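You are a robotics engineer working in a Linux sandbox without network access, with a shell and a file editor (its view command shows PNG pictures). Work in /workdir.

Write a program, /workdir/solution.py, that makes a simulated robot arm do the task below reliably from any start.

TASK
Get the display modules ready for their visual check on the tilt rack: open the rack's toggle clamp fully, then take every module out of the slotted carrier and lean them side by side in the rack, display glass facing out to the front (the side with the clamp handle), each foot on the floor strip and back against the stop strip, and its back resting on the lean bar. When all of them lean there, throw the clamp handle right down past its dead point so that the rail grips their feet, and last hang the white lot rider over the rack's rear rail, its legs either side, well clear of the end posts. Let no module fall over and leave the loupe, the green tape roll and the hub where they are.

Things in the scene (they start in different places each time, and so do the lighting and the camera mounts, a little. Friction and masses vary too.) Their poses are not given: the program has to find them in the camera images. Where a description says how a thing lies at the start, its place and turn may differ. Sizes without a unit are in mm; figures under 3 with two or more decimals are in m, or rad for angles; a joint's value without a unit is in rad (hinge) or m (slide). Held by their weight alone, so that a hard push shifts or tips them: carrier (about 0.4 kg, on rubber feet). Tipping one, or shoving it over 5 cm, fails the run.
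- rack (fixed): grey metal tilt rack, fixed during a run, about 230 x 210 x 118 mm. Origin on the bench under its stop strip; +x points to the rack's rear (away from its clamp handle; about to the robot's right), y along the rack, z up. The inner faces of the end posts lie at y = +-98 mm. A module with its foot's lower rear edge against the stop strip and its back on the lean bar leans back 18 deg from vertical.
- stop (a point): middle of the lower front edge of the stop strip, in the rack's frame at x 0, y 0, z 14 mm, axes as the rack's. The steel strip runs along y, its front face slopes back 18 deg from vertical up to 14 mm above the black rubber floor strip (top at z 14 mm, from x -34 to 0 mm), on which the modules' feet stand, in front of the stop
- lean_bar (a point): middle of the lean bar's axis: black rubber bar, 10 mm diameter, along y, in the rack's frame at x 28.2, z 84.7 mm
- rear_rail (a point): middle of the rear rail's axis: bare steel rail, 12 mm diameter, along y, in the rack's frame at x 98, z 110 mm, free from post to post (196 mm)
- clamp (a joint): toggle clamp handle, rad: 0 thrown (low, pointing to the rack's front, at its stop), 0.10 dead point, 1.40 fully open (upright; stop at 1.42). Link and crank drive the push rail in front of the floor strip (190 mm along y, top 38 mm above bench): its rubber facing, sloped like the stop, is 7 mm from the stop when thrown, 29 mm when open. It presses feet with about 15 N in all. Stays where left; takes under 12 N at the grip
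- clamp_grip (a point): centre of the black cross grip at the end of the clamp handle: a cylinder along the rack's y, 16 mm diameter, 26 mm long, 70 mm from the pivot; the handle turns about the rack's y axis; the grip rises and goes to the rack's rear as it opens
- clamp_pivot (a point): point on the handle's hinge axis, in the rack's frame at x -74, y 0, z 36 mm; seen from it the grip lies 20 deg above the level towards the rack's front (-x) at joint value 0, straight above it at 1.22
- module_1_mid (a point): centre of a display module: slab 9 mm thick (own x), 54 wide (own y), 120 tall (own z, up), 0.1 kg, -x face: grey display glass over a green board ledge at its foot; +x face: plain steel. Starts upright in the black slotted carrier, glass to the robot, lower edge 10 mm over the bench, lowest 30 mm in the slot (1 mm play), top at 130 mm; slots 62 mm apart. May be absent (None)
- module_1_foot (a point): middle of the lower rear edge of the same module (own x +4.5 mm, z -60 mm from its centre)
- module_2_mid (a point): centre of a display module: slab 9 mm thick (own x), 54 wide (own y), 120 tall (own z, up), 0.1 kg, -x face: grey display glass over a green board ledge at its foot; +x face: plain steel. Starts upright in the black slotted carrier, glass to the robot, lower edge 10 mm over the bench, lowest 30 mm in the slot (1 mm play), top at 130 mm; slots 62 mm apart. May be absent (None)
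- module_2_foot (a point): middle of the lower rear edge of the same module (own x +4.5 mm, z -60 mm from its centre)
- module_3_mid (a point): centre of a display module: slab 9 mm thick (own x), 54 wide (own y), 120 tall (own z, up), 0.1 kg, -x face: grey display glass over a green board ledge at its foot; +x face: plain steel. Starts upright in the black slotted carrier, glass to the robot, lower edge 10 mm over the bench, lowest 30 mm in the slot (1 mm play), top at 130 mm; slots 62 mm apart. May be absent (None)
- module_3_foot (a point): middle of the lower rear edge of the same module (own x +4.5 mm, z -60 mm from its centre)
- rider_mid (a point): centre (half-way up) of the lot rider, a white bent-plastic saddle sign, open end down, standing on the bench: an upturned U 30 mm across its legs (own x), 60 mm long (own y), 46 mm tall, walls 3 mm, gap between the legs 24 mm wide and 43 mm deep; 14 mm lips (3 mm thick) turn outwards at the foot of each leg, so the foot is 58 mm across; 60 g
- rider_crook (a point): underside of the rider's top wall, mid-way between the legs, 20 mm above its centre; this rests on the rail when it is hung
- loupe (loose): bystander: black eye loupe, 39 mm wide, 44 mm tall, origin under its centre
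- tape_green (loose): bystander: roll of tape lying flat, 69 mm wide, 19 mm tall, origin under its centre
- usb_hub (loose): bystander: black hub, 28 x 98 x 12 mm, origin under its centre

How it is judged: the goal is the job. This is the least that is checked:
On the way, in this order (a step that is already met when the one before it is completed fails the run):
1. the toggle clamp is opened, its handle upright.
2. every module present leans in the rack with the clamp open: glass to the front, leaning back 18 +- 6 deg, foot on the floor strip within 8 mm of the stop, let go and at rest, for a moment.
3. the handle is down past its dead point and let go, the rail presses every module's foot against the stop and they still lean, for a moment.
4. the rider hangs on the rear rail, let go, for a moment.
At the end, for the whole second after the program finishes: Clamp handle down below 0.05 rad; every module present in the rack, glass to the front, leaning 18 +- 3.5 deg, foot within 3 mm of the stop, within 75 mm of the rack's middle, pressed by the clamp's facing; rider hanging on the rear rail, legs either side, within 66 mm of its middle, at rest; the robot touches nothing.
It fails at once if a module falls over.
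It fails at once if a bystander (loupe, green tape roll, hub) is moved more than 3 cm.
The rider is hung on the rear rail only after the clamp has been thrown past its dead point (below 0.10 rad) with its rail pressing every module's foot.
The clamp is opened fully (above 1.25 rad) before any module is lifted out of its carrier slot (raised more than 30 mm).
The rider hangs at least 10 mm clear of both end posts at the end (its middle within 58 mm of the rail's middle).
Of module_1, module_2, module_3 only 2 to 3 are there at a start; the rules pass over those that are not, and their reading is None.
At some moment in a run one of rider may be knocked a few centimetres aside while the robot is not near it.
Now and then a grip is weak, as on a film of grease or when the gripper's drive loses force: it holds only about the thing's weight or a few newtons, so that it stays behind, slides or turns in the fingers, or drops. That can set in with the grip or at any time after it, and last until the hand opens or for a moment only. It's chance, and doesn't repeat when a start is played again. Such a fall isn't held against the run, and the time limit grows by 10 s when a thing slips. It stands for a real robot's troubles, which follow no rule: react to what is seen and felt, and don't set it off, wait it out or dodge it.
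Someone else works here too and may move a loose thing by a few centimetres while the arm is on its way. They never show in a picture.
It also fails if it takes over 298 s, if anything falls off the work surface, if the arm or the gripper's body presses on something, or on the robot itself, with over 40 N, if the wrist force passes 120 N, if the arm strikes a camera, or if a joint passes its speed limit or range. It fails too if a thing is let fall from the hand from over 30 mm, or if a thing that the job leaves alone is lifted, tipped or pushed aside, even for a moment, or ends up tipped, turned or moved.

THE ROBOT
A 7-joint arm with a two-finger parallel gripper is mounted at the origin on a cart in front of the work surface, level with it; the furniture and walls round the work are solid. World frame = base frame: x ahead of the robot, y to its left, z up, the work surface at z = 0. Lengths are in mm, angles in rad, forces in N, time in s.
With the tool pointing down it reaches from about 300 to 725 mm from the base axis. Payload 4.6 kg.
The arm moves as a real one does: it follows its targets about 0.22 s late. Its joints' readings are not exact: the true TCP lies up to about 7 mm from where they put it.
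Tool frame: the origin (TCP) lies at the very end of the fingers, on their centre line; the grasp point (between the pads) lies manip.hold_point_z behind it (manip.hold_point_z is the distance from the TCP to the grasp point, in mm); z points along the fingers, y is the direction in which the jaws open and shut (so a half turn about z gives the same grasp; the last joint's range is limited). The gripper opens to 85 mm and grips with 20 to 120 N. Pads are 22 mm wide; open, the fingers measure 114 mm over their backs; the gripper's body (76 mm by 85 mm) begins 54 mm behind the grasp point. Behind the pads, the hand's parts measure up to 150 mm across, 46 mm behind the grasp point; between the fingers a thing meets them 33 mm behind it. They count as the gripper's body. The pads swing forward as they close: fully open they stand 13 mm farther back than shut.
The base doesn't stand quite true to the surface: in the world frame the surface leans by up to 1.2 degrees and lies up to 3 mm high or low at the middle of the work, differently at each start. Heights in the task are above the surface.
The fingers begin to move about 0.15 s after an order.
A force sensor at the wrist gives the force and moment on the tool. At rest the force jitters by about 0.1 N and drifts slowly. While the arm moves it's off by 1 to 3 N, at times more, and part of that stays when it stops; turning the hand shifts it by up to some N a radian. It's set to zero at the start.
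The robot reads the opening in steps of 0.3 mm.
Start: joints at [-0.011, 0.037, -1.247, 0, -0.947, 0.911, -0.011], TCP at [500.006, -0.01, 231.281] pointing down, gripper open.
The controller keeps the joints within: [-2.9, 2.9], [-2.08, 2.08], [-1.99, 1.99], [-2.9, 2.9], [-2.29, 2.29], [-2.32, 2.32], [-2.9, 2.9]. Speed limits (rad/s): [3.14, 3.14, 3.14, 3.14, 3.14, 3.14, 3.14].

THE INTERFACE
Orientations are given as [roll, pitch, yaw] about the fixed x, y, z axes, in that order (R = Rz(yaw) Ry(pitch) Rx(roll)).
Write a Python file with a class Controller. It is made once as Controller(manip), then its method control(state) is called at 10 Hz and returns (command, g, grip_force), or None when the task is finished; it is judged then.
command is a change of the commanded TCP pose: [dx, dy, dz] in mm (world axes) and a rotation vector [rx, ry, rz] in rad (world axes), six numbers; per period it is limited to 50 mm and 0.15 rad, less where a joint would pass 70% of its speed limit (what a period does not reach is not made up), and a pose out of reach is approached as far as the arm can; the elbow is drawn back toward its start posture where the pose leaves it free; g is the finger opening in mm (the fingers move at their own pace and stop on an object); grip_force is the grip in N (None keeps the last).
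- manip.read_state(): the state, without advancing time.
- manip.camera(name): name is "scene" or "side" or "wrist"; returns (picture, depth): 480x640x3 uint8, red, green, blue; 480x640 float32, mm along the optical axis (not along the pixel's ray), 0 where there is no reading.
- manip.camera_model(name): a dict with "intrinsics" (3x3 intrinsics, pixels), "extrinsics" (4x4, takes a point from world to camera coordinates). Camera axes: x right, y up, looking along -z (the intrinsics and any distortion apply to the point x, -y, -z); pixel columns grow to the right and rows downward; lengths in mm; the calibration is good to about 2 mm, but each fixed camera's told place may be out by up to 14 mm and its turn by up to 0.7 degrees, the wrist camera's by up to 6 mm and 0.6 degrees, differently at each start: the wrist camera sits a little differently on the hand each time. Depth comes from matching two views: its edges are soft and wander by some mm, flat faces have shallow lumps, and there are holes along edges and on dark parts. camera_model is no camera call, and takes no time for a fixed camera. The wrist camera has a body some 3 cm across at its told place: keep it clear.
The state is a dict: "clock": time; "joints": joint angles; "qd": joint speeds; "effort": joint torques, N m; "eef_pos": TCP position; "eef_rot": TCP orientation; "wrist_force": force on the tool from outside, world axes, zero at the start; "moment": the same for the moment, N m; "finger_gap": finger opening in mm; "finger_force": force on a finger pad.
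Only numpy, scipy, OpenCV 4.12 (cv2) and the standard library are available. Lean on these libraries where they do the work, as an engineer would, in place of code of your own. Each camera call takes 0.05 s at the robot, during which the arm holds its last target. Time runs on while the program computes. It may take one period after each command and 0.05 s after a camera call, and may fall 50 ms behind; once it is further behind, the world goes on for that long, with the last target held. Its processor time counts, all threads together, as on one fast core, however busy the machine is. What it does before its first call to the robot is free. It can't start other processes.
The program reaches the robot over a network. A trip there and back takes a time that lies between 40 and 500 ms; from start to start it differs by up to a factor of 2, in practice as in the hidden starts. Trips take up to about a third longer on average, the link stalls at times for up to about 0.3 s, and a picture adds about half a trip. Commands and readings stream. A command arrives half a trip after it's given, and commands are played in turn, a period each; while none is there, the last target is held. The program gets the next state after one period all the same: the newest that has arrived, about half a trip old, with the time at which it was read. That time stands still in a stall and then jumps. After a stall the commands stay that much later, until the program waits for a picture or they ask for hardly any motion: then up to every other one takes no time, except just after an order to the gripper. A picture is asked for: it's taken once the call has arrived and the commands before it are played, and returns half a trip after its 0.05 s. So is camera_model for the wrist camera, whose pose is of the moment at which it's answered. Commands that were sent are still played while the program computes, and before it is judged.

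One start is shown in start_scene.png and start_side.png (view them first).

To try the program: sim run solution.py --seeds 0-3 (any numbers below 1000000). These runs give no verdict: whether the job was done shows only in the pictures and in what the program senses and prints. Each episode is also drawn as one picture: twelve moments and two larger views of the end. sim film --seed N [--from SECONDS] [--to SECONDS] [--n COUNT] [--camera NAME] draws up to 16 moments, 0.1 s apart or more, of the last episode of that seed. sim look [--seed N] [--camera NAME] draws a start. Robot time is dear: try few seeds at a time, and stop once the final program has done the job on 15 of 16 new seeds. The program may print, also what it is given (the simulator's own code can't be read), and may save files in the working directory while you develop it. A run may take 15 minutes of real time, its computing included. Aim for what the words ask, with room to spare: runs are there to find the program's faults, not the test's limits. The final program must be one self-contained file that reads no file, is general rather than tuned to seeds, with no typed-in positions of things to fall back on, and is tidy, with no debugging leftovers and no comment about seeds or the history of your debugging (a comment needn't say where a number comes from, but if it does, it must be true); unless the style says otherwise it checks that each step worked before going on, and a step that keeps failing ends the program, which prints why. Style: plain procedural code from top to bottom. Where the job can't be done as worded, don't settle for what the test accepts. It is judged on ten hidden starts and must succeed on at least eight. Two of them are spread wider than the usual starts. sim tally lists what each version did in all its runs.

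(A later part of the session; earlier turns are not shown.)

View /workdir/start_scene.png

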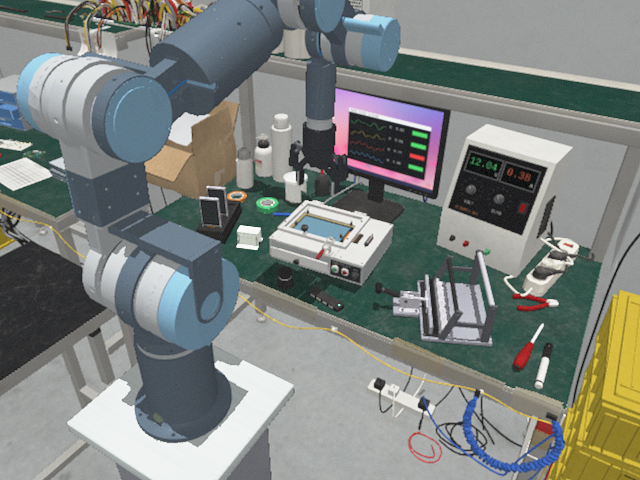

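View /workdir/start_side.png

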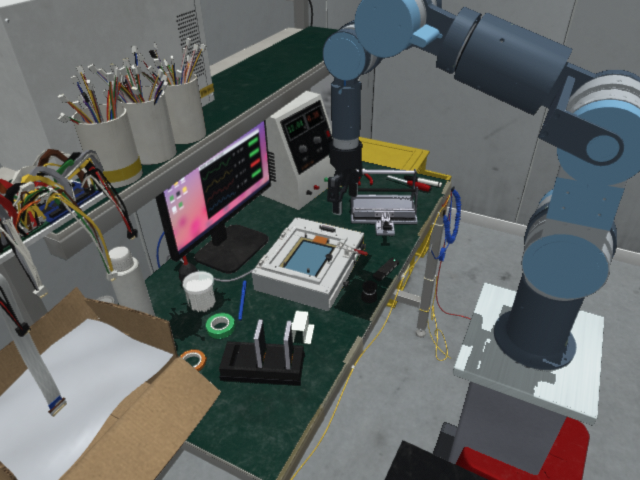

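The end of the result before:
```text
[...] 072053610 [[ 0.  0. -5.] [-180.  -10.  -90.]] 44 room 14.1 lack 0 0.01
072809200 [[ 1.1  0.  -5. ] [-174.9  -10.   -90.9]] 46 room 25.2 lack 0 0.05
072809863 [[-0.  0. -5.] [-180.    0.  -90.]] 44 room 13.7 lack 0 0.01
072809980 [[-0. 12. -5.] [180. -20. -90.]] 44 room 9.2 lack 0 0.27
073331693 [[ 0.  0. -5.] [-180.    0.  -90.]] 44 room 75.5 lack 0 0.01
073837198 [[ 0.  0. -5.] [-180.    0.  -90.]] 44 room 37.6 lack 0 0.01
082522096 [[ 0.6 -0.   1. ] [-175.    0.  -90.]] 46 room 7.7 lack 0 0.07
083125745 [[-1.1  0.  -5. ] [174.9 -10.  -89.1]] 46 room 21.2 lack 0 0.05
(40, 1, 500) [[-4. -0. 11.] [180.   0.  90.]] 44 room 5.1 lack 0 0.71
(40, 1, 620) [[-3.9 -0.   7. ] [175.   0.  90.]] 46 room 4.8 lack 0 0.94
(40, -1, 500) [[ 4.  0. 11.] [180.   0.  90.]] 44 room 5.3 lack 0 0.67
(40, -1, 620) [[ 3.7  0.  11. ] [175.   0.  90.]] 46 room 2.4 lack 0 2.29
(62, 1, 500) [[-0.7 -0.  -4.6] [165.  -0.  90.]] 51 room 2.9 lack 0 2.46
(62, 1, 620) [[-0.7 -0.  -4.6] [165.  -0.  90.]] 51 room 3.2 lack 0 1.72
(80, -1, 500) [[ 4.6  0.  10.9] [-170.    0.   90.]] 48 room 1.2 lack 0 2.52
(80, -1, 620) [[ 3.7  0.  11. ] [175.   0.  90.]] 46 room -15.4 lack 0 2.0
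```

```bash
cd /workdir && cat solution.py
```

```bash
cd /workdir && sim run solution.py --seeds 300; cat ends.py
```

```text
"""Lean the display modules in the tilt rack, clamp them and hang the lot rider.

Poses are 4x4 matrices, lengths mm, angles rad, forces N. Every function that
takes robot time is a generator that yields one command per control period.
"""
from collections import deque
from itertools import product
from types import SimpleNamespace

import cv2
import numpy as np
from scipy import ndimage
from scipy.optimize import least_squares
from scipy.spatial.transform import Rotation

PERIOD = 0.1
TRIES = 4

# Rack, in its own frame.
FLOOR_Z = 14.0
LEAN = np.radians(18)
BAR_X, BAR_Z, BAR_RADIUS = 28.2, 84.7, 5.0
RAIL_X, RAIL_Z, RAIL_RADIUS = 98.0, 110.0, 6.0
POST_Y = 98.0
BRACE_X, BRACE_Y, BRACE_Z = 65.0, 101.0, 65.0     # top of the side braces
PIVOT = np.array([-74.0, 0.0, 36.0])
HANDLE_LENGTH, HANDLE_RISE = 70.0, np.radians(20)
GRIP_RADIUS, GRIP_LENGTH = 8.0, 26.0
CLAMP_THROWN, CLAMP_OPEN = 0.0, 1.42
PLACE_PITCH = 62.5

# Things that are carried, in their own frames.
MODULE = np.array([9.0, 54.0, 120.0])
MODULE_TOP = 130.0
RIDER = np.array([30.0, 60.0, 46.0])
RIDER_CROOK = 20.0

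# Hand and arm.
PAD_HALF_WIDTH, CAMERA_RADIUS = 11.0, 25.0
TIP_SMEAR = 4.0                 # length of fingertip lost in the depth picture's soft edge
WRIST_BACK, WRIST_RADIUS, WRIST_OVERHANG = 364.0, 45.0, 140.0
SHOULDER, EASY_REACH = np.array([0.0, 0.0, 288.0]), 780.0     # straight arm: about 812
MODULE_DEPTH, MODULE_GAP = 30.0, 32.0
RIDER_GAP, HANDLE_GAP = 44.0, 44.0
HANDLE_FORCE, CARRY_FORCE = 30.0, 50.0
TRAVEL_Z, SHELF_MARGIN = 250.0, 20.0
STATIONS_Y = (330, 20, -290)    # overlapping wrist views that span the arm's reach


class Failed(Exception):
    """A step could not be done; the text says why."""


def note(r, text):
    print(f"{r.state['clock']:5.1f} s: {text}")


# ---------------------------------------------------------------- geometry

def shift(x=0.0, y=0.0, z=0.0):
    pose = np.eye(4)
    pose[:3, 3] = x, y, z
    return pose


def turn(axes, angles):
    pose = np.eye(4)
    pose[:3, :3] = Rotation.from_euler(axes, angles).as_matrix()
    return pose


def apply(pose, points):
    return np.asarray(points, float) @ pose[:3, :3].T + pose[:3, 3]


def into(pose, points):
    """Express points in the frame of a pose."""
    return (np.asarray(points, float) - pose[:3, 3]) @ pose[:3, :3]


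def inverse(pose):
    return np.linalg.inv(pose)


def distance_between(start, end):
    return np.linalg.norm(end[:3, 3] - start[:3, 3])


def rotation_between(start, end):
    return Rotation.from_matrix(end[:3, :3] @ start[:3, :3].T).as_rotvec()


def wrap(angle):
    return (angle + np.pi) % (2 * np.pi) - np.pi


def azimuth(pose):
    return np.arctan2(pose[1, 3], pose[0, 3])


def wrist_twist(pose):
    """Heading of the tool relative to the arm: about the last joint's angle."""
    return wrap(np.arctan2(pose[1, 0], pose[0, 0]) - azimuth(pose))


def at_height(pose, z):
    return shift(z=z - pose[2, 3]) @ pose


DOWN = turn("x", np.pi)                 # fingers down, camera towards +x
ACROSS = turn("z", np.pi / 2) @ DOWN    # fingers down, jaws along x, camera towards +y


# ------------------------------------------------------------------ motion

def tool_pose(r):
    return shift(*r.state["eef_pos"]) @ turn("xyz", r.state["eef_rot"])


def step_to(r, pose):
    command = np.r_[pose[:3, 3] - r.target[:3, 3], rotation_between(r.target, pose)]
    r.target = pose
    yield command


def wait(r, seconds):
    end = r.state["clock"] + seconds
    while r.state["clock"] < end - PERIOD / 2:
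        yield np.zeros(6)


def settle(r):
    """Wait for the arm to stand still; tell whether it stands at its target."""
    patience = r.state["clock"] + 1.5
    while True:
        yield np.zeros(6)
        now = tool_pose(r)
        there = (distance_between(now, r.target) < 1.5
                 and np.linalg.norm(rotation_between(now, r.target)) < 0.006)
        still = np.abs(r.state["qd"]).max() < 0.012
        late = r.state["clock"] - patience
        if still and (there or late > 0) or late > 2:
            return there


def glide(r, goal, speed=400.0, even=False):
    """Send a straight move, eased or at even speed, turning the way the last joint allows."""
    start = r.target
    spin = wrist_twist(goal) + azimuth(goal) - wrist_twist(start) - azimuth(start)
    tilt = rotation_between(turn("z", spin) @ start, goal)
    travel = goal[:3, 3] - start[:3, 3]
    length = np.linalg.norm(travel)
    seconds = length / speed if even else max(1.5 * length / speed, np.sqrt(length / 150))
    seconds = max(seconds, abs(spin) * 1.2, np.linalg.norm(tilt) * 4, PERIOD)
    for t in np.linspace(0, 1, int(np.ceil(seconds / PERIOD)) + 1)[1:]:
        s = t if even else t * t * (3 - 2 * t)
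        pose = turn("z", s * spin) @ start
        pose[:3, :3] = Rotation.from_rotvec(s * tilt).as_matrix() @ pose[:3, :3]
        pose[:3, 3] = start[:3, 3] + s * travel
        yield from step_to(r, pose)


def move(r, goal, speed=400.0):
    """Go to a pose and stop there, making up for whatever the controller cut off."""
    for _ in range(3):
        yield from glide(r, goal, speed)
        if (yield from settle(r)):
            return
        r.target, speed = tool_pose(r), 40.0
    raise Failed(f"the arm cannot reach {goal[:3, 3].round()}")


def travel(r, goal):
    """Go to a pose by way of the height that is clear of everything on the bench."""
    if np.linalg.norm(goal[:2, 3] - r.target[:2, 3]) > 100:
        if r.target[2, 3] < TRAVEL_Z - 60:
            yield from glide(r, at_height(r.target, TRAVEL_Z - 50))
        if goal[2, 3] < TRAVEL_Z - 60:
            yield from glide(r, at_height(goal, TRAVEL_Z - 50))
    yield from move(r, goal)


def set_fingers(r, gap, force=None):
    """Order an opening and wait until the fingers have stopped; return their gap."""
    r.gap, r.force = gap, force or r.force
    yield from wait(r, 0.5)
    for _ in range(20):
        before = r.state["finger_gap"]
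        yield from wait(r, 0.2)
        if abs(r.state["finger_gap"] - before) < 0.4:
            break
    return r.state["finger_gap"]


def resting_force(r):
    return np.mean(r.forces, axis=0)


def feel(r, direction, distance, speed=6.0, limit=3.5):
    """Creep along a direction; stop where something resists and tell whether it did."""
    start, zero = r.target, resting_force(r)
    origin = r.state["eef_pos"].copy()
    sent = 0.0
    for _ in range(int(distance / speed / PERIOD) + 20):
        done = (r.state["eef_pos"] - origin) @ direction
        if (zero - r.state["wrist_force"]) @ direction > limit:
            yield from step_to(r, shift(*direction * (done - 1)) @ start)
            yield from wait(r, 0.7)
            return True
        if done > distance - 0.6:
            break
        sent = min(sent + speed * PERIOD, distance, done + 0.5 * speed + 0.5)
        yield from step_to(r, shift(*direction * sent) @ start)
    return False


def approach(r, goal, limit=10.0):
    """Move slowly and straight in among things; on a bump back out and return False."""
    start, zero = r.target, resting_force(r)
    for motion in (glide(r, goal, 25.0, even=True), settle(r)):
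        for command in motion:
            yield command
            if np.linalg.norm(r.state["wrist_force"] - zero) > limit:
                note(r, "bumped into something; backing out")
                r.bumps += 1
                yield from glide(r, start, 100.0, even=True)
                yield from settle(r)
                return False
    return True


# ----------------------------------------------------------------- cameras

def unproject(depth, intrinsics):
    rows, columns = np.indices(depth.shape, np.float32)
    return np.dstack([(columns - intrinsics[0, 2]) / intrinsics[0, 0] * depth,
                      (intrinsics[1, 2] - rows) / intrinsics[1, 1] * depth, -depth])


def steepness(depth):
    """Depth change round each pixel over its depth: large on the smear at an edge."""
    spread = cv2.morphologyEx(depth, cv2.MORPH_GRADIENT, np.ones((3, 3), np.uint8))
    return np.where(depth > 0, spread / np.maximum(depth, 1), 1)


def look(r):
    """Take a wrist picture with the arm at rest: world points, colours and flatness."""
    picture, depth = r.manip.camera("wrist")
    r.state = r.manip.read_state()
    tool = tool_pose(r)
    steep = steepness(depth)
    keep = steep < 0.03
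    points = apply(tool @ r.mount, unproject(depth, r.intrinsics)[keep])
    return SimpleNamespace(points=points, colours=picture[keep].astype(float),
                           flat=steep[keep] < 0.012, tool=tool)


def calibrate_mount(r):
    """Correct the wrist camera's told place from where it sees the shut fingertips."""
    yield from set_fingers(r, 0)
    model = r.manip.camera_model("wrist")
    r.intrinsics = model["intrinsics"]
    r.mount = inverse(tool_pose(r)) @ inverse(model["extrinsics"])
    errors = []
    for _ in range(3):
        view = look(r)
        yield np.zeros(6)
        p = into(view.tool, view.points)
        p = p[(np.abs(p[:, 0] - PAD_HALF_WIDTH) < 14) & (np.abs(p[:, 1]) < 30)
              & (np.abs(p[:, 2] + 15) < 30)]
        if len(p) < 300:
            continue
        tip = np.percentile(p[:, 2], 99)
        pads = p[(p[:, 2] < tip - 8) & (p[:, 2] > tip - 28)]
        centre = np.percentile(pads[:, 1], [2, 98]).mean()
        side = np.median(pads[np.abs(pads[:, 1] - centre) < 5, 0])
        errors.append([side - PAD_HALF_WIDTH, centre, tip + TIP_SMEAR])
    if not errors:
        raise Failed("the wrist camera does not see the fingertips")
    r.mount = shift(*-np.median(errors, axis=0)) @ r.mount


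def find_shelf(r):
    """Look ahead for the x of the nearest furniture at the height of the wrist."""
    r.gap = 85
    yield from move(r, shift(520, 0, 500) @ turn("y", np.radians(-55)) @ DOWN)
    p = look(r).points
    p = p[(p[:, 0] > r.target[0, 3] + 80) & (p[:, 2] > WRIST_BACK)]
    return np.percentile(p[:, 0], 2) if len(p) > 500 else np.inf


# -------------------------------------------------------------- perception

def thin(points, count=1500):
    return points[::len(points) // count + 1]


def find_bench(view):
    """A frame whose xy plane is the green bench mat in this view."""
    red, green, _ = view.colours.T
    p = thin(view.points[view.flat & (green > 1.3 * red) & (np.abs(view.points[:, 2]) < 25)])
    if len(p) < 200:
        raise Failed("the bench is not in sight")
    terms = np.c_[p[:, :2], np.ones(len(p))]
    a, b, c = least_squares(lambda k: terms @ k - p[:, 2], [0, 0, np.median(p[:, 2])],
                            loss="cauchy", x_scale=[0.002, 0.002, 1]).x
    return shift(z=c) @ turn("xy", [np.arctan(b), -np.arctan(a)])


def connected(points, cell, neck=0):
    """Label 2-D points by their patch; parts thinner than neck cells are cut off as label 0."""
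    index = tuple(((points - points.min(axis=0)) / cell).astype(int).T)
    grid = np.zeros((index[0].max() + 1, index[1].max() + 1), bool)
    grid[index] = True
    if neck:
        core = ndimage.binary_opening(ndimage.binary_fill_holes(grid), np.ones((neck, neck)))
        grid &= ndimage.binary_dilation(core)
    return ndimage.label(grid, np.ones((3, 3)))[0][index]


def patches(points, low, high, cell=2.5, neck=0):
    """Connected patches of points between two heights, each with its rectangle."""
    p = points[(points[:, 2] > low) & (points[:, 2] < high)]
    if not len(p):
        return []
    labels = connected(p[:, :2], cell, neck)
    found = []
    for label in 1 + np.flatnonzero(np.bincount(labels)[1:] > 60):
        members = p[labels == label]
        (x, y), (width, length), degrees = cv2.minAreaRect(members[:, :2].astype(np.float32))
        if width > length:
            width, length, degrees = length, width, degrees + 90
        found.append(SimpleNamespace(
            pose=shift(x, y) @ turn("z", np.radians(degrees)), width=width, length=length,
            height=np.median(members[:, 2]), points=members))
    return found


def is_summit(patch, points):
    """Whether a patch is the top of something, as against a slice through a wall."""
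    p = into(patch.pose, points[np.abs(points[:, 2] - patch.height - 18) < 10])
    above = (np.abs(p[:, 0]) < patch.width / 2 + 4) & (np.abs(p[:, 1]) < patch.length / 2)
    return above.sum() < 0.1 * len(patch.points)


def refine(pose, distance, points, free):
    """Adjust some of a pose's own axes (x y z, turns a b c) so that points lie on a shape."""
    axes = ["xyzabc".index(axis) for axis in free]

    def adjusted(values):
        change = np.zeros(6)
        change[axes] = values
        return pose @ shift(*change[:3]) @ turn("xyz", change[3:] / 50)

    points = thin(points)
    values = np.zeros(len(axes))
    for scale in (3.0, 0.8):
        values = least_squares(
            lambda v: np.r_[distance(into(adjusted(v), points)), 0.05 * v], values,
            loss="cauchy", f_scale=scale, max_nfev=25, xtol=1e-3, ftol=1e-4).x
    return adjusted(values)


def box_distance(points, size):
    excess = np.abs(points) - size / 2
    return np.linalg.norm(np.maximum(excess, 0), axis=1) + np.minimum(excess.max(axis=1), 0)


def rod_distance(points, x, z, radius):
    """Distance to a rod along y."""
    return np.hypot(points[:, 0] - x, points[:, 2] - z) - radius


def rail_distance(points):
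    return rod_distance(points, RAIL_X, RAIL_Z, RAIL_RADIUS)


def find_rack(view):
    """The rack's rough pose: a rail with the lean bar beside it. None if not in view."""
    bench = find_bench(view)
    p = into(bench, view.points[view.flat])
    for rail in patches(p, RAIL_Z - 4, RAIL_Z + 12, cell=4):
        if not 120 < rail.length < 235 or rail.width > 30:
            continue
        for heading in (0, np.pi):
            rack = rail.pose @ turn("z", heading) @ shift(-RAIL_X)
            q = into(rack, p)
            bar = q[(rod_distance(q, BAR_X, BAR_Z, BAR_RADIUS) < 6) & (np.abs(q[:, 1]) < POST_Y)]
            if len(np.unique(bar[:, 1] // 10)) > 9:
                return bench @ rack
    return None


def fit_rack(view, rack):
    """Sharpen the empty rack's pose by its rear rail and its side braces."""
    rack = levelled(rack, find_bench(view))
    p = view.points[view.flat]
    q = into(rack, p)
    rail = (rail_distance(q) < 10) & (np.abs(q[:, 1]) < POST_Y - 12)
    if rail.sum() < 200:
        raise Failed("the rack's rear rail is not where it was seen")
    rack = refine(rack, rail_distance, p[rail], "xzc")
    q = into(rack, p)
    y = q[(np.abs(q[:, 0] - BRACE_X) < 20) & (np.abs(q[:, 2] - BRACE_Z) < 12), 1]
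    offsets = [y[np.abs(y - side) < 50] - side for side in (-BRACE_Y, BRACE_Y)]
    offsets = [np.median(offset) for offset in offsets if len(offset) > 40]
    if not offsets:
        raise Failed("the rack's side braces are not in sight")
    return rack @ shift(y=np.mean(offsets))


def levelled(pose, bench):
    """The same pose with its z axis square to the bench."""
    tilt = Rotation.from_rotvec(np.cross(pose[:3, 2], bench[:3, 2])).as_matrix()
< truncated lines 415-714 >
... finder(look(r), r.rack)
        if found:
            return found
    return []


def middle(poses):
    return np.mean([pose[:2, 3] for pose in poses], axis=0)


def count_modules(r, guesses):
    """Find the standing modules from right above them, where the fingers hide none."""
    for _ in range(2):
        modules = yield from search(r, find_standing_modules, guesses)
        if not modules or guesses and np.linalg.norm(middle(modules) - middle(guesses)) < 40:
            break
        guesses = modules
    return sorted(modules, key=lambda module: np.linalg.norm(module[:2, 3]))


def look_at_rack(r):
    r.gap = 85
    yield from travel(r, r.rack @ shift(10, 10, TRAVEL_Z) @ ACROSS)
    return look(r)


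def measure_rack(r):
    """Fit the rack's pose from above, again if the first view was badly centred."""
    for _ in range(TRIES):
        view = yield from look_at_rack(r)
        guess, r.rack = r.rack, fit_rack(view, r.rack)
        if distance_between(guess, r.rack) < 10:
            return
    raise Failed("the rack's pose does not settle from one picture to the next")


def handle_grasp(rack, grip, angle, lead):
    """Jaws on the ends of the cross grip, the hand leaning a little the way the handle does."""
    return rack @ shift(*grip) @ turn("y", 0.35 * (angle - 0.65)) @ shift(-lead, 0, -15) @ DOWN


def swing_handle(r, grip, end, lead, zero):
    """Carry the held grip along its arc until the stop at joint value end is felt."""
    angle, length = clamp_angle(grip), np.hypot(*(grip - PIVOT)[::2])
    sense = np.sign(end - angle)
    give = grip - grip_at(angle, length)
    while (end - angle) * sense > -0.35:     # the grip rolls in the pads and so lags the hand
        force = (r.state["wrist_force"] - zero) @ r.rack[:3, :3]
        heading = np.clip(angle, CLAMP_THROWN, CLAMP_OPEN) + HANDLE_RISE
        tangent = sense * np.array([np.sin(heading), 0, np.cos(heading)])
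        near_end = (end - angle) * sense < 0.1
        if -force @ tangent > (19 if near_end else 35) or np.linalg.norm(force) > 60:
            break
        if r.state["finger_gap"] < GRIP_LENGTH / 2:
            break
        give += 0.015 * (force - (force @ tangent) * tangent)
        angle += sense * (0.012 if near_end else 0.04)
        yield from step_to(r, handle_grasp(r.rack, grip_at(angle, length) + give, angle, lead))
    yield from step_to(r, tool_pose(r))


def work_clamp(r, end, tolerance):
    """Swing the handle to one of its stops and see that it is there."""
    for attempt in range(TRIES + 1):
        r.gap = HANDLE_GAP + 20
        yield from move(r, r.rack @ shift(PIVOT[0] - 40, 0, 165) @ DOWN)
        grip = find_grip(look(r), r.rack)
        remaining = end - clamp_angle(grip)
        if abs(remaining) < tolerance:
            note(r, f"clamp handle at {clamp_angle(grip):.2f} rad")
            return
        if attempt == TRIES:
            break
        r.gap = HANDLE_GAP
        lead = 3.5 * remaining
        grasp = handle_grasp(r.rack, grip, clamp_angle(grip), lead)
        yield from move(r, shift(z=30) @ grasp)
        if (yield from approach(r, grasp)):
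            zero = resting_force(r)
            if abs((yield from set_fingers(r, 0, HANDLE_FORCE)) - GRIP_LENGTH) < 5:
                yield from swing_handle(r, grip, end, lead, zero)
            yield from set_fingers(r, HANDLE_GAP)
        yield from glide(r, shift(z=60) @ r.target)
    raise Failed(f"the clamp handle stays at {clamp_angle(grip):.2f} rad, not {end:.2f}")


def carry(r, motion, size):
    """Play a motion with a thing in hand; break off and return False if it is lost."""
    for command in motion:
        yield command
        if r.state["finger_gap"] < size[0] / 2:
            note(r, "what the hand held has slipped out")
            return False
    return True


def check_hold(r, held, size):
    """Where the carried thing now sits in the hand, or None if the fingers are empty."""
    for _ in range(3):
        if r.state["finger_gap"] < size[0] / 2:
            return None
        seen = find_in_hand(look(r), held, size)
        if seen is not None:
            if distance_between(seen, held) > 2:
                note(r, f"what the hand holds has shifted by {distance_between(seen, held):.0f} mm")
            return seen
    return held


def pick(r, thing, size, grasp, gap, lift):
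    """Grasp a thing and raise it a little; return its pose in the hand if it came along."""
    expected = inverse(grasp) @ thing
    depth = size[2] / 2 - into(thing, grasp[:3, 3])[2]
    clear = shift(*thing[:3, 2] * (depth + 8)) @ grasp
    r.gap = gap
    above = shift(z=np.clip(r.target[2, 3] - clear[2, 3], 0, 45)) @ clear
    if not overreach(above):
        yield from glide(r, above)
    yield from move(r, clear)
    if not (yield from approach(r, grasp)):
        return None
    # A thing gripped askew wedges the pads apart until it is lifted and can line up.
    if size[0] - 3 < (yield from set_fingers(r, 0, CARRY_FORCE)) < (size[0] + gap) / 2:
        yield from carry(r, move(r, shift(*lift) @ grasp, 60), size)
        held = check_hold(r, expected, size)
        if held is not None:
            if (distance_between(held, expected) < 7 and abs(r.state["finger_gap"] - size[0]) < 3
                    and r.state["finger_force"] > CARRY_FORCE / 2):
                return held
            sunk = np.clip(held[2, 3] - expected[2, 3], 0, np.linalg.norm(lift))
            yield from approach(r, shift(*lift * sunk / np.linalg.norm(lift)) @ grasp)
    note(r, "the grip did not hold; letting go to grip again")
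    yield from set_fingers(r, gap)
    yield from glide(r, clear)
    return None


def take_module(r, module, y):
    """Draw a standing module out and raise it; return its pose in the hand, or None."""
    for _ in range(TRIES + 2):
        r.gap = MODULE_GAP + 10
        yield from travel(r, close_view(r, grasp_pose(module, MODULE, 0), 55))
        seen = nearest(find_standing_modules(look(r), r.rack), module, 100)
        if seen is None:
            return None
        moved, module = distance_between(seen, module), seen
        if moved > 15:
            continue
        grasp, up = choose_module_grasp(r, module, y), module[:3, 2]
        held = yield from pick(r, module, MODULE, grasp, MODULE_GAP, 18 * up)
        if held is not None:
            raised = shift(*(TRAVEL_Z - grasp[2, 3]) * up) @ grasp
            return held if (yield from carry(r, glide(r, raised, 200), MODULE)) else None
    raise Failed("a module cannot be drawn out of the carrier")


def lean_module(r, held, y):
    """Stand the held module's foot against the stop at y and let it go on the lean bar."""
    def tool_for(gap, lift, degrees):
        return r.rack @ leaning(y, gap, lift, np.radians(degrees)) @ inverse(held)

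    for _ in range(TRIES):
        yield from move(r, tool_for(12, 75, 0), 150)
        held = check_hold(r, held, MODULE)
        if held is None:
            return
        yield from glide(r, tool_for(12, 75, 0))
        yield from move(r, tool_for(3, 32, 9), 100)
        degrees = next((d for d in (17, 15, 13) if overreach(tool_for(0, 0, d)) < 12), 11)
        if (yield from approach(r, tool_for(5, 5, degrees))):
            break
    else:
        raise Failed("a module keeps bumping into something in the rack")
    yield from feel(r, -r.rack[:3, 2], 9)
    yield from move(r, shift(z=0.7) @ r.target)
    yield from feel(r, r.rack[:3, 0], 9, limit=3)
    yield from set_fingers(r, 28)
    yield from glide(r, r.target @ shift(z=-38) @ turn("x", np.radians(-6)), 100)


def seated(module, y, slack):
    """Whether a module, given in the rack's frame, leans at y with its foot at the stop."""
    foot, lean = stance(module)
    return (abs(foot[0]) < slack and abs(foot[1] - y) < 7 and abs(foot[2] - FLOOR_Z) < 3
            and abs(lean - LEAN) < np.radians(3))


def rack_module(r, held, y):
    """Bring the held module to its place; return a view of the rack, or None if it is lost."""
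    above = r.rack @ leaning(y, 12, 145, 0) @ inverse(held)
    if not (yield from carry(r, glide(r, above), MODULE)):
        return None
    for _ in range(TRIES):
        if held is not None:
            yield from lean_module(r, held, y)
        view = yield from look_at_rack(r)
        module = find_leaning_module(view, r.rack, y)
        if module is None:
            return None
        if seated(module, y, 4):
            return view
        note(r, "the module is not seated; taking it up again")
        module = r.rack @ module
        held = yield from pick(r, module, MODULE, choose_module_grasp(r, module, y), 26,
                               15 * module[:3, 2])
    raise Failed("a module will not lean with its foot at the stop")


def load_rack(r, modules):
    """Lean all modules side by side in the rack; return their places along it.

    The nearest module goes first and to the farthest place: the farthest module may need
    the hand tilted off the shelf, which only the nearest place leaves the reach for.
    """
    modules = yield from count_modules(r, modules)
    if not 2 <= len(modules) <= 3:
        raise Failed(f"{len(modules)} modules were found in place of 2 or 3")
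    places = PLACE_PITCH * ((len(modules) - 1) / 2 - np.arange(len(modules)))
    for y in places:
        for _ in range(TRIES):
            held = yield from take_module(r, modules[0], y)
            view = None if held is None else (yield from rack_module(r, held, y))
            if view is not None:
                break
            yield from glide(r, at_height(r.target, TRAVEL_Z))
            expected = len(modules)
            modules = yield from count_modules(r, modules)
            if len(modules) < expected:
                raise Failed("a module has slipped from the fingers and fallen")
        else:
            raise Failed("a module keeps slipping from the fingers")
        modules.pop(0)
    check_modules(r, view, places, 6)
    return places


def check_modules(r, view, places, slack):
    """Stop the job unless a module is seated at every place."""
    findings = []
    for y in places:
        module = find_leaning_module(view, r.rack, y)
        if module is None or not seated(module, y, slack):
            raise Failed(f"the module at y = {y:.0f} mm in the rack is not seated")
        foot, lean = stance(module)
        findings.append(f"y {foot[1]:.0f} gap {-foot[0]:.1f} lean {np.degrees(lean):.1f}")
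    note(r, "modules in the rack (mm, deg): " + "; ".join(findings))


def take_rider(r, guesses):
    """Lift the rider off the bench; return its pose in the hand."""
    seen, r.bumps = None, 0
    for _ in range(TRIES + 4):
        if seen is None:
            guesses = yield from search(r, find_standing_riders, guesses)
            if not guesses:
                raise Failed("the rider is not standing anywhere on the bench")
            rider = guesses[0]
        above = min((grasp_pose(rider @ turn("z", heading), RIDER, 0) for heading in (0, np.pi)),
                    key=lambda tool: turning_cost(r, tool))
        r.gap = 85
        yield from travel(r, close_view(r, above, 80))
        view = look(r)
        seen = nearest(find_standing_riders(view, r.rack), rider, 100)
        if seen is None:
            continue
        moved, rider = distance_between(seen, rider), seen
        if moved > 15:
            continue
        p = into(rider, view.points)
        around = view.flat & (box_distance(p, RIDER) > 4) & (p[:, 2] > -14) & (p[:, 2] < 75)
        obstacles = thin(view.points[around & (np.abs(p[:, :2]).max(axis=1) < 100)], 4000)
        grasp, gripped, gap = choose_rider_grasp(r, rider, obstacles, r.bumps)
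        lift = 18 * rider[:3, 2] + way_out(rider, obstacles)
        held = yield from pick(r, gripped, RIDER, grasp, gap, lift)
        if held is not None:
            raised = shift(*160 * rider[:3, 2]) @ r.target
            if (yield from carry(r, glide(r, raised, 200), RIDER)):
                return held
            yield from glide(r, raised)
            seen = None
    raise Failed("the rider cannot be lifted")


def hang_rider(r, held):
    """Lower the held rider over the middle of the rear rail and let it go."""
    def tool_for(lift):
        return r.rack @ hanging(lift) @ inverse(held)

    if not (yield from carry(r, glide(r, tool_for(85)), RIDER)):
        return
    for _ in range(TRIES):
        yield from move(r, tool_for(65), 150)
        held = check_hold(r, held, RIDER)
        if held is None:
            return
        yield from move(r, tool_for(50))
        if (yield from approach(r, tool_for(5))):
            break
    else:
        raise Failed("the rider keeps bumping into the rail")
    yield from feel(r, -r.rack[:3, 2], 10)
    yield from set_fingers(r, RIDER_GAP + 6)
    yield from glide(r, shift(z=50) @ r.target, 100)


def watch_rider(r):
    """Whether the rider hangs on the rail, clear of the posts, and has come to rest."""
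    before = find_hanging_rider((yield from look_at_rack(r)), r.rack)
    for _ in range(8):
        yield from wait(r, 0.7)
        now = find_hanging_rider(look(r), r.rack)
        if now is None and before is None:
            return False
        if now is not None and before is not None and np.linalg.norm(now - before) < 1.5:
            if abs(now[1]) > POST_Y - RIDER[1] / 2 - 15:
                raise Failed("the rider hangs too near an end post")
            note(r, f"rider at rest on the rail, {abs(now[1]):.0f} mm from its middle")
            return True
        before = now
    raise Failed("the rider does not come to rest on the rail")


def job(r):
    yield from calibrate_mount(r)
    r.shelf = yield from find_shelf(r)
    modules, riders = yield from survey(r)
    yield from measure_rack(r)

    yield from work_clamp(r, CLAMP_OPEN, 0.08)
    places = yield from load_rack(r, modules)
    yield from work_clamp(r, CLAMP_THROWN, 0.05)
    check_modules(r, (yield from look_at_rack(r)), places, 4)

    for _ in range(TRIES):
        held = yield from take_rider(r, riders)
        yield from hang_rider(r, held)
        if (yield from watch_rider(r)):
            break
    else:
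        raise Failed("the rider does not stay on the rail")
    check_modules(r, look(r), places, 4)


class Controller:
    def __init__(self, manip):
        self.robot = SimpleNamespace(manip=manip, state=None, target=None, gap=85.0,
                                     force=CARRY_FORCE, forces=deque(maxlen=2), bumps=0)
        self.steps = job(self.robot)

    def control(self, state):
        r = self.robot
        r.state = state
        r.forces.append(state["wrist_force"])
        if r.target is None:
            r.target = tool_pose(r)
        try:
            return next(self.steps), r.gap, r.force
        except StopIteration:
            print("Job done.")
        except Failed as reason:
            print(f"Stopped: {reason}.")
        return None
```

```text
seed 300: ran (135.22 s, 1.05 s of it while the program computed)
  peaks (forces smoothed over 0.04 s; joint_speed as a share of its limit): {'wrist_N': 47.57, 'joint_speed': 0.56}; upsets: ['rider was moved 15 mm at 42.8 s']
  printed:
     33.7 s: clamp handle at 1.39 rad
     87.1 s: modules in the rack (mm, deg): y 30 gap -0.4 lean 17.7; y -30 gap -0.3 lean 17.4
    102.9 s: clamp handle at 0.02 rad
    106.3 s: modules in the rack (mm, deg): y 30 gap -0.7 lean 17.4; y -29 gap -0.1 lean 17.8
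    118.4 s: what the hand holds has shifted by 2 mm
    133.6 s: rider at rest on the rail, 3 mm from its middle
    133.9 s: modules in the rack (mm, deg): y 31 gap -0.1 lean 17.7; y -30 gap 0.2 lean 17.8
    Job done.
seed 300 drawn, picture: /workdir/pics/film_57_300.png
1 run
import cv2,glob,sys,os,numpy as np
im=[]
for s in range(int(sys.argv[1]),int(sys.argv[2])+1):
    m=cv2.imread(max(glob.glob(f'pics/film_*_{s}.png'),key=os.path.getmtime))[675:]
    m=np.hstack([m[:,30:540],m[:,720:1080]]);cv2.putText(m,str(s),(5,60),0,1.2,(0,255,255),2);im.append(cv2.resize(m,None,fx=.76,fy=.76,interpolation=cv2.INTER_AREA))
im+=[im[0]*0]*(-len(im)%3)
cv2.imwrite('pics/m.png',np.vstack([np.hstack(im[k:k+3]) for k in range(0,len(im),3)]))
```

```bash
cd /workdir && md5sum solution.py; awk 'length>100' solution.py; python3 - <<'E'
import ast,re
s=open('solution.py').read();t=ast.parse(s)
names=[n.name for n in t.body if isinstance(n,(ast.FunctionDef,ast.ClassDef))]
for n in t.body:
    if isinstance(n,ast.Assign):
        names+=[x.id for tt in n.targets for x in ast.walk(tt) if isinstance(x,ast.Name)]
    if isinstance(n,(ast.Import,ast.ImportFrom)): names+=[a.asname or a.name for a in n.names]
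print([n for n in names if len(re.findall(r'\b'+n+r'\b',s))<2])
E
sed -n 410,720p solution.py
```

```bash
cd /workdir && sim run solution.py --seeds 400-403 | grep -v -E 'drawn|printed'
```

```text
5e49f37d32d523259c15b20416c0b1a4  solution.py
['Controller']


def levelled(pose, bench):
    """The same pose with its z axis square to the bench."""
    tilt = Rotation.from_rotvec(np.cross(pose[:3, 2], bench[:3, 2])).as_matrix()
    result = pose.copy()
    result[:3, :3] = tilt @ pose[:3, :3]
    return result


def find_grip(view, rack):
    """Centre of the clamp's cross grip in the rack's frame."""
    p = into(rack, view.points[view.flat])
    arm = p - PIVOT
    radius = np.hypot(arm[:, 0], arm[:, 2])
    angle = np.arctan2(arm[:, 2], -arm[:, 0]) - HANDLE_RISE
    near = ((np.abs(radius - HANDLE_LENGTH) < 14) & (np.abs(arm[:, 1]) < 22)
            & (angle > -0.15) & (angle < CLAMP_OPEN + 0.2))
    if near.sum() < 60:
        raise Failed("the clamp's grip is not in sight")
    p = p[near & (np.abs(angle - np.median(angle[near])) < 0.25)]
    guess = shift(*grip_at(np.median(angle[near]))) @ shift(z=-2)
    centre = refine(guess, lambda q: rod_distance(q, 0, 0, GRIP_RADIUS), p, "xz")[:3, 3]
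    on_grip = np.abs(rod_distance(p, centre[0], centre[2], GRIP_RADIUS)) < 2.5
    centre[1] = np.percentile(p[on_grip, 1], [3, 97]).mean()
    return centre


def grip_at(angle, length=HANDLE_LENGTH):
    return PIVOT + length * np.array([-np.cos(angle + HANDLE_RISE), 0, np.sin(angle + HANDLE_RISE)])


def clamp_angle(grip):
    return np.arctan2(grip[2] - PIVOT[2], PIVOT[0] - grip[0]) - HANDLE_RISE


def off_rack(rack, pose):
    return np.linalg.norm(into(rack, pose[:3, 3])[:2]) > 130


def find_standing_modules(view, rack):
    """Poses of the modules upright in the carrier, glass (own -x) towards the robot."""
    bench = find_bench(view)
    p = into(bench, view.points[view.flat])
    modules = []
    for top in patches(p, MODULE_TOP - 7, MODULE_TOP + 8):
        if abs(top.length - MODULE[1]) > 12 or top.width > 18 or not is_summit(top, p):
            continue
        q = into(top.pose, top.points)
        slope, offset = np.polyfit(q[:, 1], q[:, 0], 1)
        centre = np.percentile(q[:, 1], [2, 98]).mean()
        module = (bench @ top.pose @ shift(offset, centre, MODULE_TOP - MODULE[2] / 2)
                  @ turn("z", -np.arctan(slope)))
        modules.append(module if module[:2, 0] @ module[:2, 3] > 0 else module @ turn("z", np.pi))
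    return [module for module in modules if off_rack(rack, module)]


def find_standing_riders(view, rack):
    """Poses of white things of the rider's size that stand on the bench."""
    bench = find_bench(view)
    darkest = view.colours.min(axis=1)
    pale = view.flat & (darkest > 0.65 * view.colours.max(axis=1))
    for brightness in (50, 90, 140):    # a higher bar parts the rider from a sheen beside it
        p = into(bench, view.points[pale & (darkest > brightness)])
        riders = [bench @ top.pose @ shift(z=RIDER[2] / 2)
                  for top in patches(p, RIDER[2] - 3.5, RIDER[2] + 5, neck=4)
                  if abs(top.length - RIDER[1]) < 8 and abs(top.width - RIDER[0]) < 7]
        riders = [rider for rider in riders if off_rack(rack, rider)]
        if riders:
            return riders
    return []


def find_hanging_rider(view, rack):
    """Middle of the rider's top in the rack's frame if it rests on the rear rail, or None."""
    p = into(rack, view.points[view.flat])
    p = p[(np.abs(p[:, 0] - RAIL_X) < 35) & (np.abs(p[:, 1]) < POST_Y - 8)
          & (np.abs(p[:, 2] - RAIL_Z - 10) < 10)]
    beside_rail = p[np.abs(p[:, 0] - RAIL_X) > RAIL_RADIUS + 3]
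    if len(beside_rail) < 200:
        return None
    ends = np.percentile(beside_rail[:, 1], [2, 98])
    top = p[(p[:, 1] > ends[0]) & (p[:, 1] < ends[1])]
    sides = np.percentile(top[:, 0], [2, 98])
    if abs(np.ptp(ends) - RIDER[1]) > 12 or abs(np.ptp(sides) - RIDER[0]) > 10:
        return None
    return np.array([sides.mean(), ends.mean(), np.median(top[:, 2])])


def nearest(poses, pose, within):
    distances = [distance_between(other, pose) for other in poses]
    return poses[np.argmin(distances)] if poses and min(distances) < within else None


def find_in_hand(view, held, size):
    """Pose of the thing between the pads in the tool's frame, starting from a guess."""
    p = into(view.tool, view.points)
    p = p[(np.abs(p[:, 1]) < size[0] / 2 - 2) & (p[:, 2] > -50)
          & (box_distance(into(held, p), size) < 40)]
    between_pads = (np.abs(p[:, 0]) < PAD_HALF_WIDTH + 4) & (p[:, 2] < 2)
    if between_pads.sum() < 100:
        return None
    labels = connected(p[:, ::2], 2.0)
    p = p[labels == np.bincount(labels[between_pads]).argmax()]
    near_pads = p[(np.abs(p[:, 0]) < PAD_HALF_WIDTH + 4) & (p[:, 2] < 2)]
    slope, height = np.polyfit(near_pads[:, 0], near_pads[:, 2], 1)
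    top = shift(z=height) @ turn("y", -np.arctan(slope)) @ ACROSS
    q = into(top, p)
    corner = np.percentile(q[np.abs(q[:, 2]) < 2.5, 1], 99.5)
    held = top @ shift(0, corner - size[1] / 2, -size[2] / 2)
    outline = size * [10, 1, 1]
    q = into(held, p)
    p = p[(np.abs(box_distance(q, outline)) < 4) & (q[:, 2] > 10 - size[2] / 2)]
    return refine(held, lambda q: box_distance(q, outline), p, "yza") if len(p) > 100 else None


def leaning(y, gap=0.0, lift=0.0, lean=LEAN):
    """Pose in the rack of a module with its foot a gap from the stop, lifted off the floor."""
    return (shift(-gap, y, FLOOR_Z + lift) @ turn("y", lean)
            @ shift(-MODULE[0] / 2, 0, MODULE[2] / 2))


def hanging(lift=0.0):
    """Pose in the rack of the rider on the middle of the rear rail, or lifted off it."""
    return shift(RAIL_X, 0, RAIL_Z + RAIL_RADIUS - RIDER_CROOK + lift)


def stance(module):
    """Foot point and lean of a module whose pose is given in the rack's frame."""
    foot = apply(module, [MODULE[0] / 2, 0, -MODULE[2] / 2])
    return foot, np.arctan2(module[0, 2], module[2, 2])


def find_leaning_module(view, rack, y):
    """Pose in the rack of the module that leans near y, or None."""
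    p = into(rack, view.points)
    guess = leaning(y)
    q = into(guess, p)
    p = p[(np.abs(q[:, 0]) < 16) & (np.abs(q[:, 1] - 2) < PLACE_PITCH / 2) & (p[:, 2] > 42)
          & (q[:, 2] < 85) & (rod_distance(p, BAR_X, BAR_Z, BAR_RADIUS) > 3)]
    top = p[p[:, 2] > 115]
    if len(top) < 200:
        return None
    edge = np.percentile(top[:, 1], 98)     # the camera's side; the other edge is smeared away
    guess = shift(y=edge - MODULE[1] / 2 - y) @ guess
    p = p[np.abs(into(guess, p)[:, 1]) < MODULE[1] / 2 - 5]
    return refine(guess, lambda q: box_distance(q, MODULE), p, "xzbc")


# ------------------------------------------------------- choosing a grasp

def shelf_lack(r, tool):
    """How far the wrist housing, which juts out to the right, eats into the shelf's margin."""
    wrist = tool @ shift(z=-WRIST_BACK)
    sine, cosine = np.sin(azimuth(wrist)), np.cos(azimuth(wrist))
    front = wrist[0, 3] + WRIST_RADIUS * cosine + max(WRIST_OVERHANG * sine, -WRIST_RADIUS * sine)
    return max(front + SHELF_MARGIN - r.shelf, 0)


def overreach(tool):
    """How far the wrist would be beyond easy reach."""
    return max(np.linalg.norm(apply(tool, [0, 0, -WRIST_BACK]) - SHOULDER) - EASY_REACH, 0)


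def hand_clearance(r, tool, gap, obstacles):
    """Room between the open hand, with its camera, and obstacle points."""
    p = into(tool, obstacles)
    back = -p[:, 2]
    half_x = np.interp(back, [10, 40, 65, 73], [11, 14, 20, 38])
    half_y = np.interp(back, [8, 14, 36, 45, 65], [*(gap / 2 + np.array([8, 13, 14, 25])), 75])
    room = np.max([np.abs(p[:, 0]) - half_x, np.abs(p[:, 1]) - half_y, -back], axis=0)
    room = np.minimum(room, np.linalg.norm(p - r.mount[:3, 3], axis=1) - CAMERA_RADIUS)
    return np.partition(room, 4)[4] if len(room) > 4 else np.inf     # a few may be stray


def grasp_pose(thing, size, depth, tilt=0.0):
    """Jaws across a thing's own x, the tips a depth below its top, tilted about the jaw axis."""
    return thing @ shift(z=size[2] / 2 - depth) @ ACROSS @ turn("y", tilt)


def off_shelf(r, tool):
    """Lean a viewing pose towards the robot as far as the shelf demands."""
    leaned = turn("y", -min(shelf_lack(r, tool) / 300, 0.4)) @ tool
    leaned[:3, 3] = tool[:3, 3]
    return leaned


def close_view(r, grasp, height):
    """A pose above a grasp that shows the thing clear of the fingers."""
    return off_shelf(r, shift(z=height) @ grasp @ shift(-25))


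def wide_view(r, x, y):
    """A pose that shows a wide stretch of bench round a place."""
    return off_shelf(r, shift(np.clip(x, 420, 560), y, 330) @ turn("y", np.radians(-8)) @ DOWN)


def clears_shelf(r, tool):
    return shelf_lack(r, tool) < SHELF_MARGIN - 5


def cheapest(options, name):
    """The rest of the (cost, ...) option with the lowest cost."""
    if not options:
        raise Failed(f"the {name} stands too far under the shelf to be gripped")
    return min(options, key=lambda option: option[0])[1:]


def choose_module_grasp(r, module, y):
    """The most upright grasp that keeps off the shelf here and is within reach at the rack."""
    options = []
    for tilt in np.radians(np.arange(-20, 21, 4)):
        grip = grasp_pose(np.eye(4), MODULE, MODULE_DEPTH - 6 * abs(tilt), tilt)
        here, there = module @ grip, r.rack @ leaning(y) @ grip
        cost = (shelf_lack(r, here) + shelf_lack(r, there) + overreach(there) + 10 * abs(tilt)
                + 2 * max(12 - hand_clearance(r, here, MODULE_GAP, r.tall), 0))
        if clears_shelf(r, here):
            options.append((cost, here))
    return cheapest(options, "module")[0]


def turning_cost(r, tool):
    return np.linalg.norm(rotation_between(r.target, tool)) + 100 * (abs(wrist_twist(tool)) > 2.6)


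def rocked(rider, angle):
    """The rider once pads that lean across its legs have rocked it into line with them."""
    hinge = shift(z=RIDER[2] / 6)
    return rider @ hinge @ turn("y", angle) @ inverse(hinge)


def rider_grasp_styles(bumps):
    """Ways to grip the rider, best liked first; each bump rules out the deepest."""
    styles = product((28, 22, 16, 12)[min(bumps, 3):], np.radians([0, 10, -10, 20, -20]),
                     np.radians([0, 5, 10, 15, -5, -10]), (0, 12, -12),
                     ((RIDER_GAP, 0), (RIDER_GAP, 4), (RIDER_GAP, -4), (RIDER_GAP - 6, 0)))
    return sorted(((28 - depth) / 5 + 5 * abs(tilt) + 25 * abs(rock) + abs(along) / 4
                   + (RIDER_GAP - gap) / 4 + abs(across) / 3,
                   depth, tilt, rock, along, across, gap + 25 * abs(rock))
                  for depth, tilt, rock, along, (gap, across) in styles)


def choose_rider_grasp(r, rider, obstacles, bumps):
    """The best liked grasp that leaves room: tool pose, the rider's pose once gripped, gap."""
    obstacles = np.vstack([obstacles, thin(r.tall, 500)])
    options, best = [], np.inf
    for dislike, depth, tilt, rock, along, across, gap in rider_grasp_styles(bumps):
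        if dislike > best:
            break
        grip = grasp_pose(shift(y=along), RIDER, depth, tilt)
        there = r.rack @ hanging(85) @ grip
        for pose in (rider, rider @ turn("z", np.pi)):
            gripped = rocked(pose @ shift(across), -np.sign(pose[0, 0]) * rock)
            here = gripped @ grip
            cost = (dislike + turning_cost(r, here) + overreach(there) / 2
                    + shelf_lack(r, here) + shelf_lack(r, there))
            if cost < best and clears_shelf(r, here):
                room = hand_clearance(r, here, gap, obstacles) - 2 * bumps
                cost += max(8 - room, 0) + 3 * max(4 - room, 0)
                options.append((cost, here, gripped, gap))
                best = min(best, cost)
    return cheapest(options, "rider")


def way_out(rider, obstacles):
    """A small level step that takes the rider away from whatever it stands against."""
    if not len(obstacles):
        return np.zeros(3)
    p = into(rider, obstacles)
    p = p[np.abs(p[:, :2]).max(axis=1) < RIDER[1] / 2 + 12]
    if len(p) < 10:
        return np.zeros(3)
    away = -rider[:3, :2] @ p[:, :2].mean(axis=0)
    return 4 * away / np.linalg.norm(away)


# ------------------------------------------------------------------- steps

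def survey(r):
    """Sweep the bench; note the rack and tall things, and return the modules and the rider."""
    r.gap = 85
    views = []
    for y in STATIONS_Y:
        yield from travel(r, wide_view(r, 515, y))
        views.append(look(r))
    racks = [rack for rack in map(find_rack, views) if rack is not None]
    if not racks:
        raise Failed("the rack was not found")
    r.rack = racks[-1]
    p = np.vstack([view.points for view in views])
    r.tall = thin(p[(p[:, 2] > MODULE_TOP + 25) & (p[:, 2] < TRAVEL_Z + 40)])
    modules = [module for view in views for module in find_standing_modules(view, r.rack)]
    riders = [rider for view in views for rider in find_standing_riders(view, r.rack)]
    return modules, riders


def search(r, finder, guesses):
    """Look for things round where they were last seen, then along the bench until found."""
    r.gap = 85
    stations = [(x, y) for x in (560, 440) for y in STATIONS_Y]
    if guesses:
        stations.insert(0, middle(guesses) - [20, 0])
    for x, y in stations:
        yield from travel(r, wide_view(r, x, y))
        found = finder(look(r), r.rack)
        if found:
            return found
    return []


def middle(poses):
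```

```text
seed 400: ran (134.67 s, 0.26 s of it while the program computed)
  peaks (forces smoothed over 0.04 s; joint_speed as a share of its limit): {'wrist_N': 59.67, 'joint_speed': 0.42}; upsets: ['rider knocked at 26.1 s']
     34.3 s: clamp handle at 1.41 rad
     46.3 s: what the hand holds has shifted by 3 mm
     87.7 s: modules in the rack (mm, deg): y 31 gap 1.1 lean 18.1; y -30 gap 1.1 lean 18.5
    104.0 s: clamp handle at 0.00 rad
    107.4 s: modules in the rack (mm, deg): y 31 gap 1.5 lean 18.4; y -29 gap 0.5 lean 18.1
    133.1 s: rider at rest on the rail, 2 mm from its middle
    133.3 s: modules in the rack (mm, deg): y 31 gap 1.0 lean 17.9; y -30 gap 1.1 lean 18.4
    Job done.
seed 401: ran (139.53 s, 0.19 s of it while the program computed)
  peaks (forces smoothed over 0.04 s; joint_speed as a share of its limit): {'wrist_N': 47.64, 'joint_speed': 0.59}; upsets: ['rider was moved 19 mm at 42.4 s']
     32.5 s: clamp handle at 1.41 rad
     86.0 s: modules in the rack (mm, deg): y 31 gap 2.6 lean 19.3; y -30 gap 1.9 lean 18.5
    101.6 s: clamp handle at 0.01 rad
    104.9 s: modules in the rack (mm, deg): y 31 gap 1.1 lean 18.5; y -30 gap 1.1 lean 18.3
    116.2 s: what the hand holds has shifted by 18 mm
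    116.3 s: the grip did not hold; letting go to grip again
    138.0 s: rider at rest on the rail, 4 mm from its middle
    138.2 s: modules in the rack (mm, deg): y 30 gap 1.6 lean 18.6; y -30 gap 1.7 lean 18.6
    Job done.
seed 402: ran (155.02 s, 0.17 s of it while the program computed)
  peaks (forces smoothed over 0.04 s; joint_speed as a share of its limit): {'wrist_N': 52.33, 'joint_speed': 0.42}; upsets: ['rider was moved 20 mm at 39.6 s']
     32.9 s: clamp handle at 1.43 rad
    107.8 s: modules in the rack (mm, deg): y 62 gap -0.1 lean 17.8; y 1 gap 0.8 lean 18.8; y -61 gap -0.0 lean 18.5
    123.5 s: clamp handle at 0.01 rad
    126.7 s: modules in the rack (mm, deg): y 62 gap 0.6 lean 18.2; y 1 gap 0.4 lean 18.2; y -60 gap 0.5 lean 18.8
    138.4 s: what the hand holds has shifted by 2 mm
    153.5 s: rider at rest on the rail, 4 mm from its middle
    153.7 s: modules in the rack (mm, deg): y 62 gap 1.2 lean 18.6; y 1 gap 0.2 lean 18.2; y -60 gap 0.2 lean 18.4
    Job done.
seed 403: ran (164.91 s, 0.19 s of it while the program computed)
  peaks (forces smoothed over 0.04 s; joint_speed as a share of its limit): {'wrist_N': 47.45, 'joint_speed': 0.44}; upsets: ['rider knocked at 19.6 s', 'rider was moved 28 mm at 38.0 s']
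     32.1 s: clamp handle at 1.40 rad
     94.3 s: what the hand holds has shifted by 18 mm
     94.5 s: the grip did not hold; letting go to grip again
    118.3 s: modules in the rack (mm, deg): y 60 gap 0.4 lean 18.0; y 1 gap 0.2 lean 17.9; y -60 gap 1.4 lean 18.1
    134.1 s: clamp handle at 0.01 rad
    137.2 s: modules in the rack (mm, deg): y 60 gap 0.4 lean 18.0; y 1 gap 0.6 lean 18.4; y -61 gap 1.7 lean 18.5
    163.4 s: rider at rest on the rail, 4 mm from its middle
    163.6 s: modules in the rack (mm, deg): y 60 gap 0.6 lean 18.1; y 1 gap 0.0 lean 18.0; y -61 gap 0.5 lean 17.3
    Job done.
4 run
```

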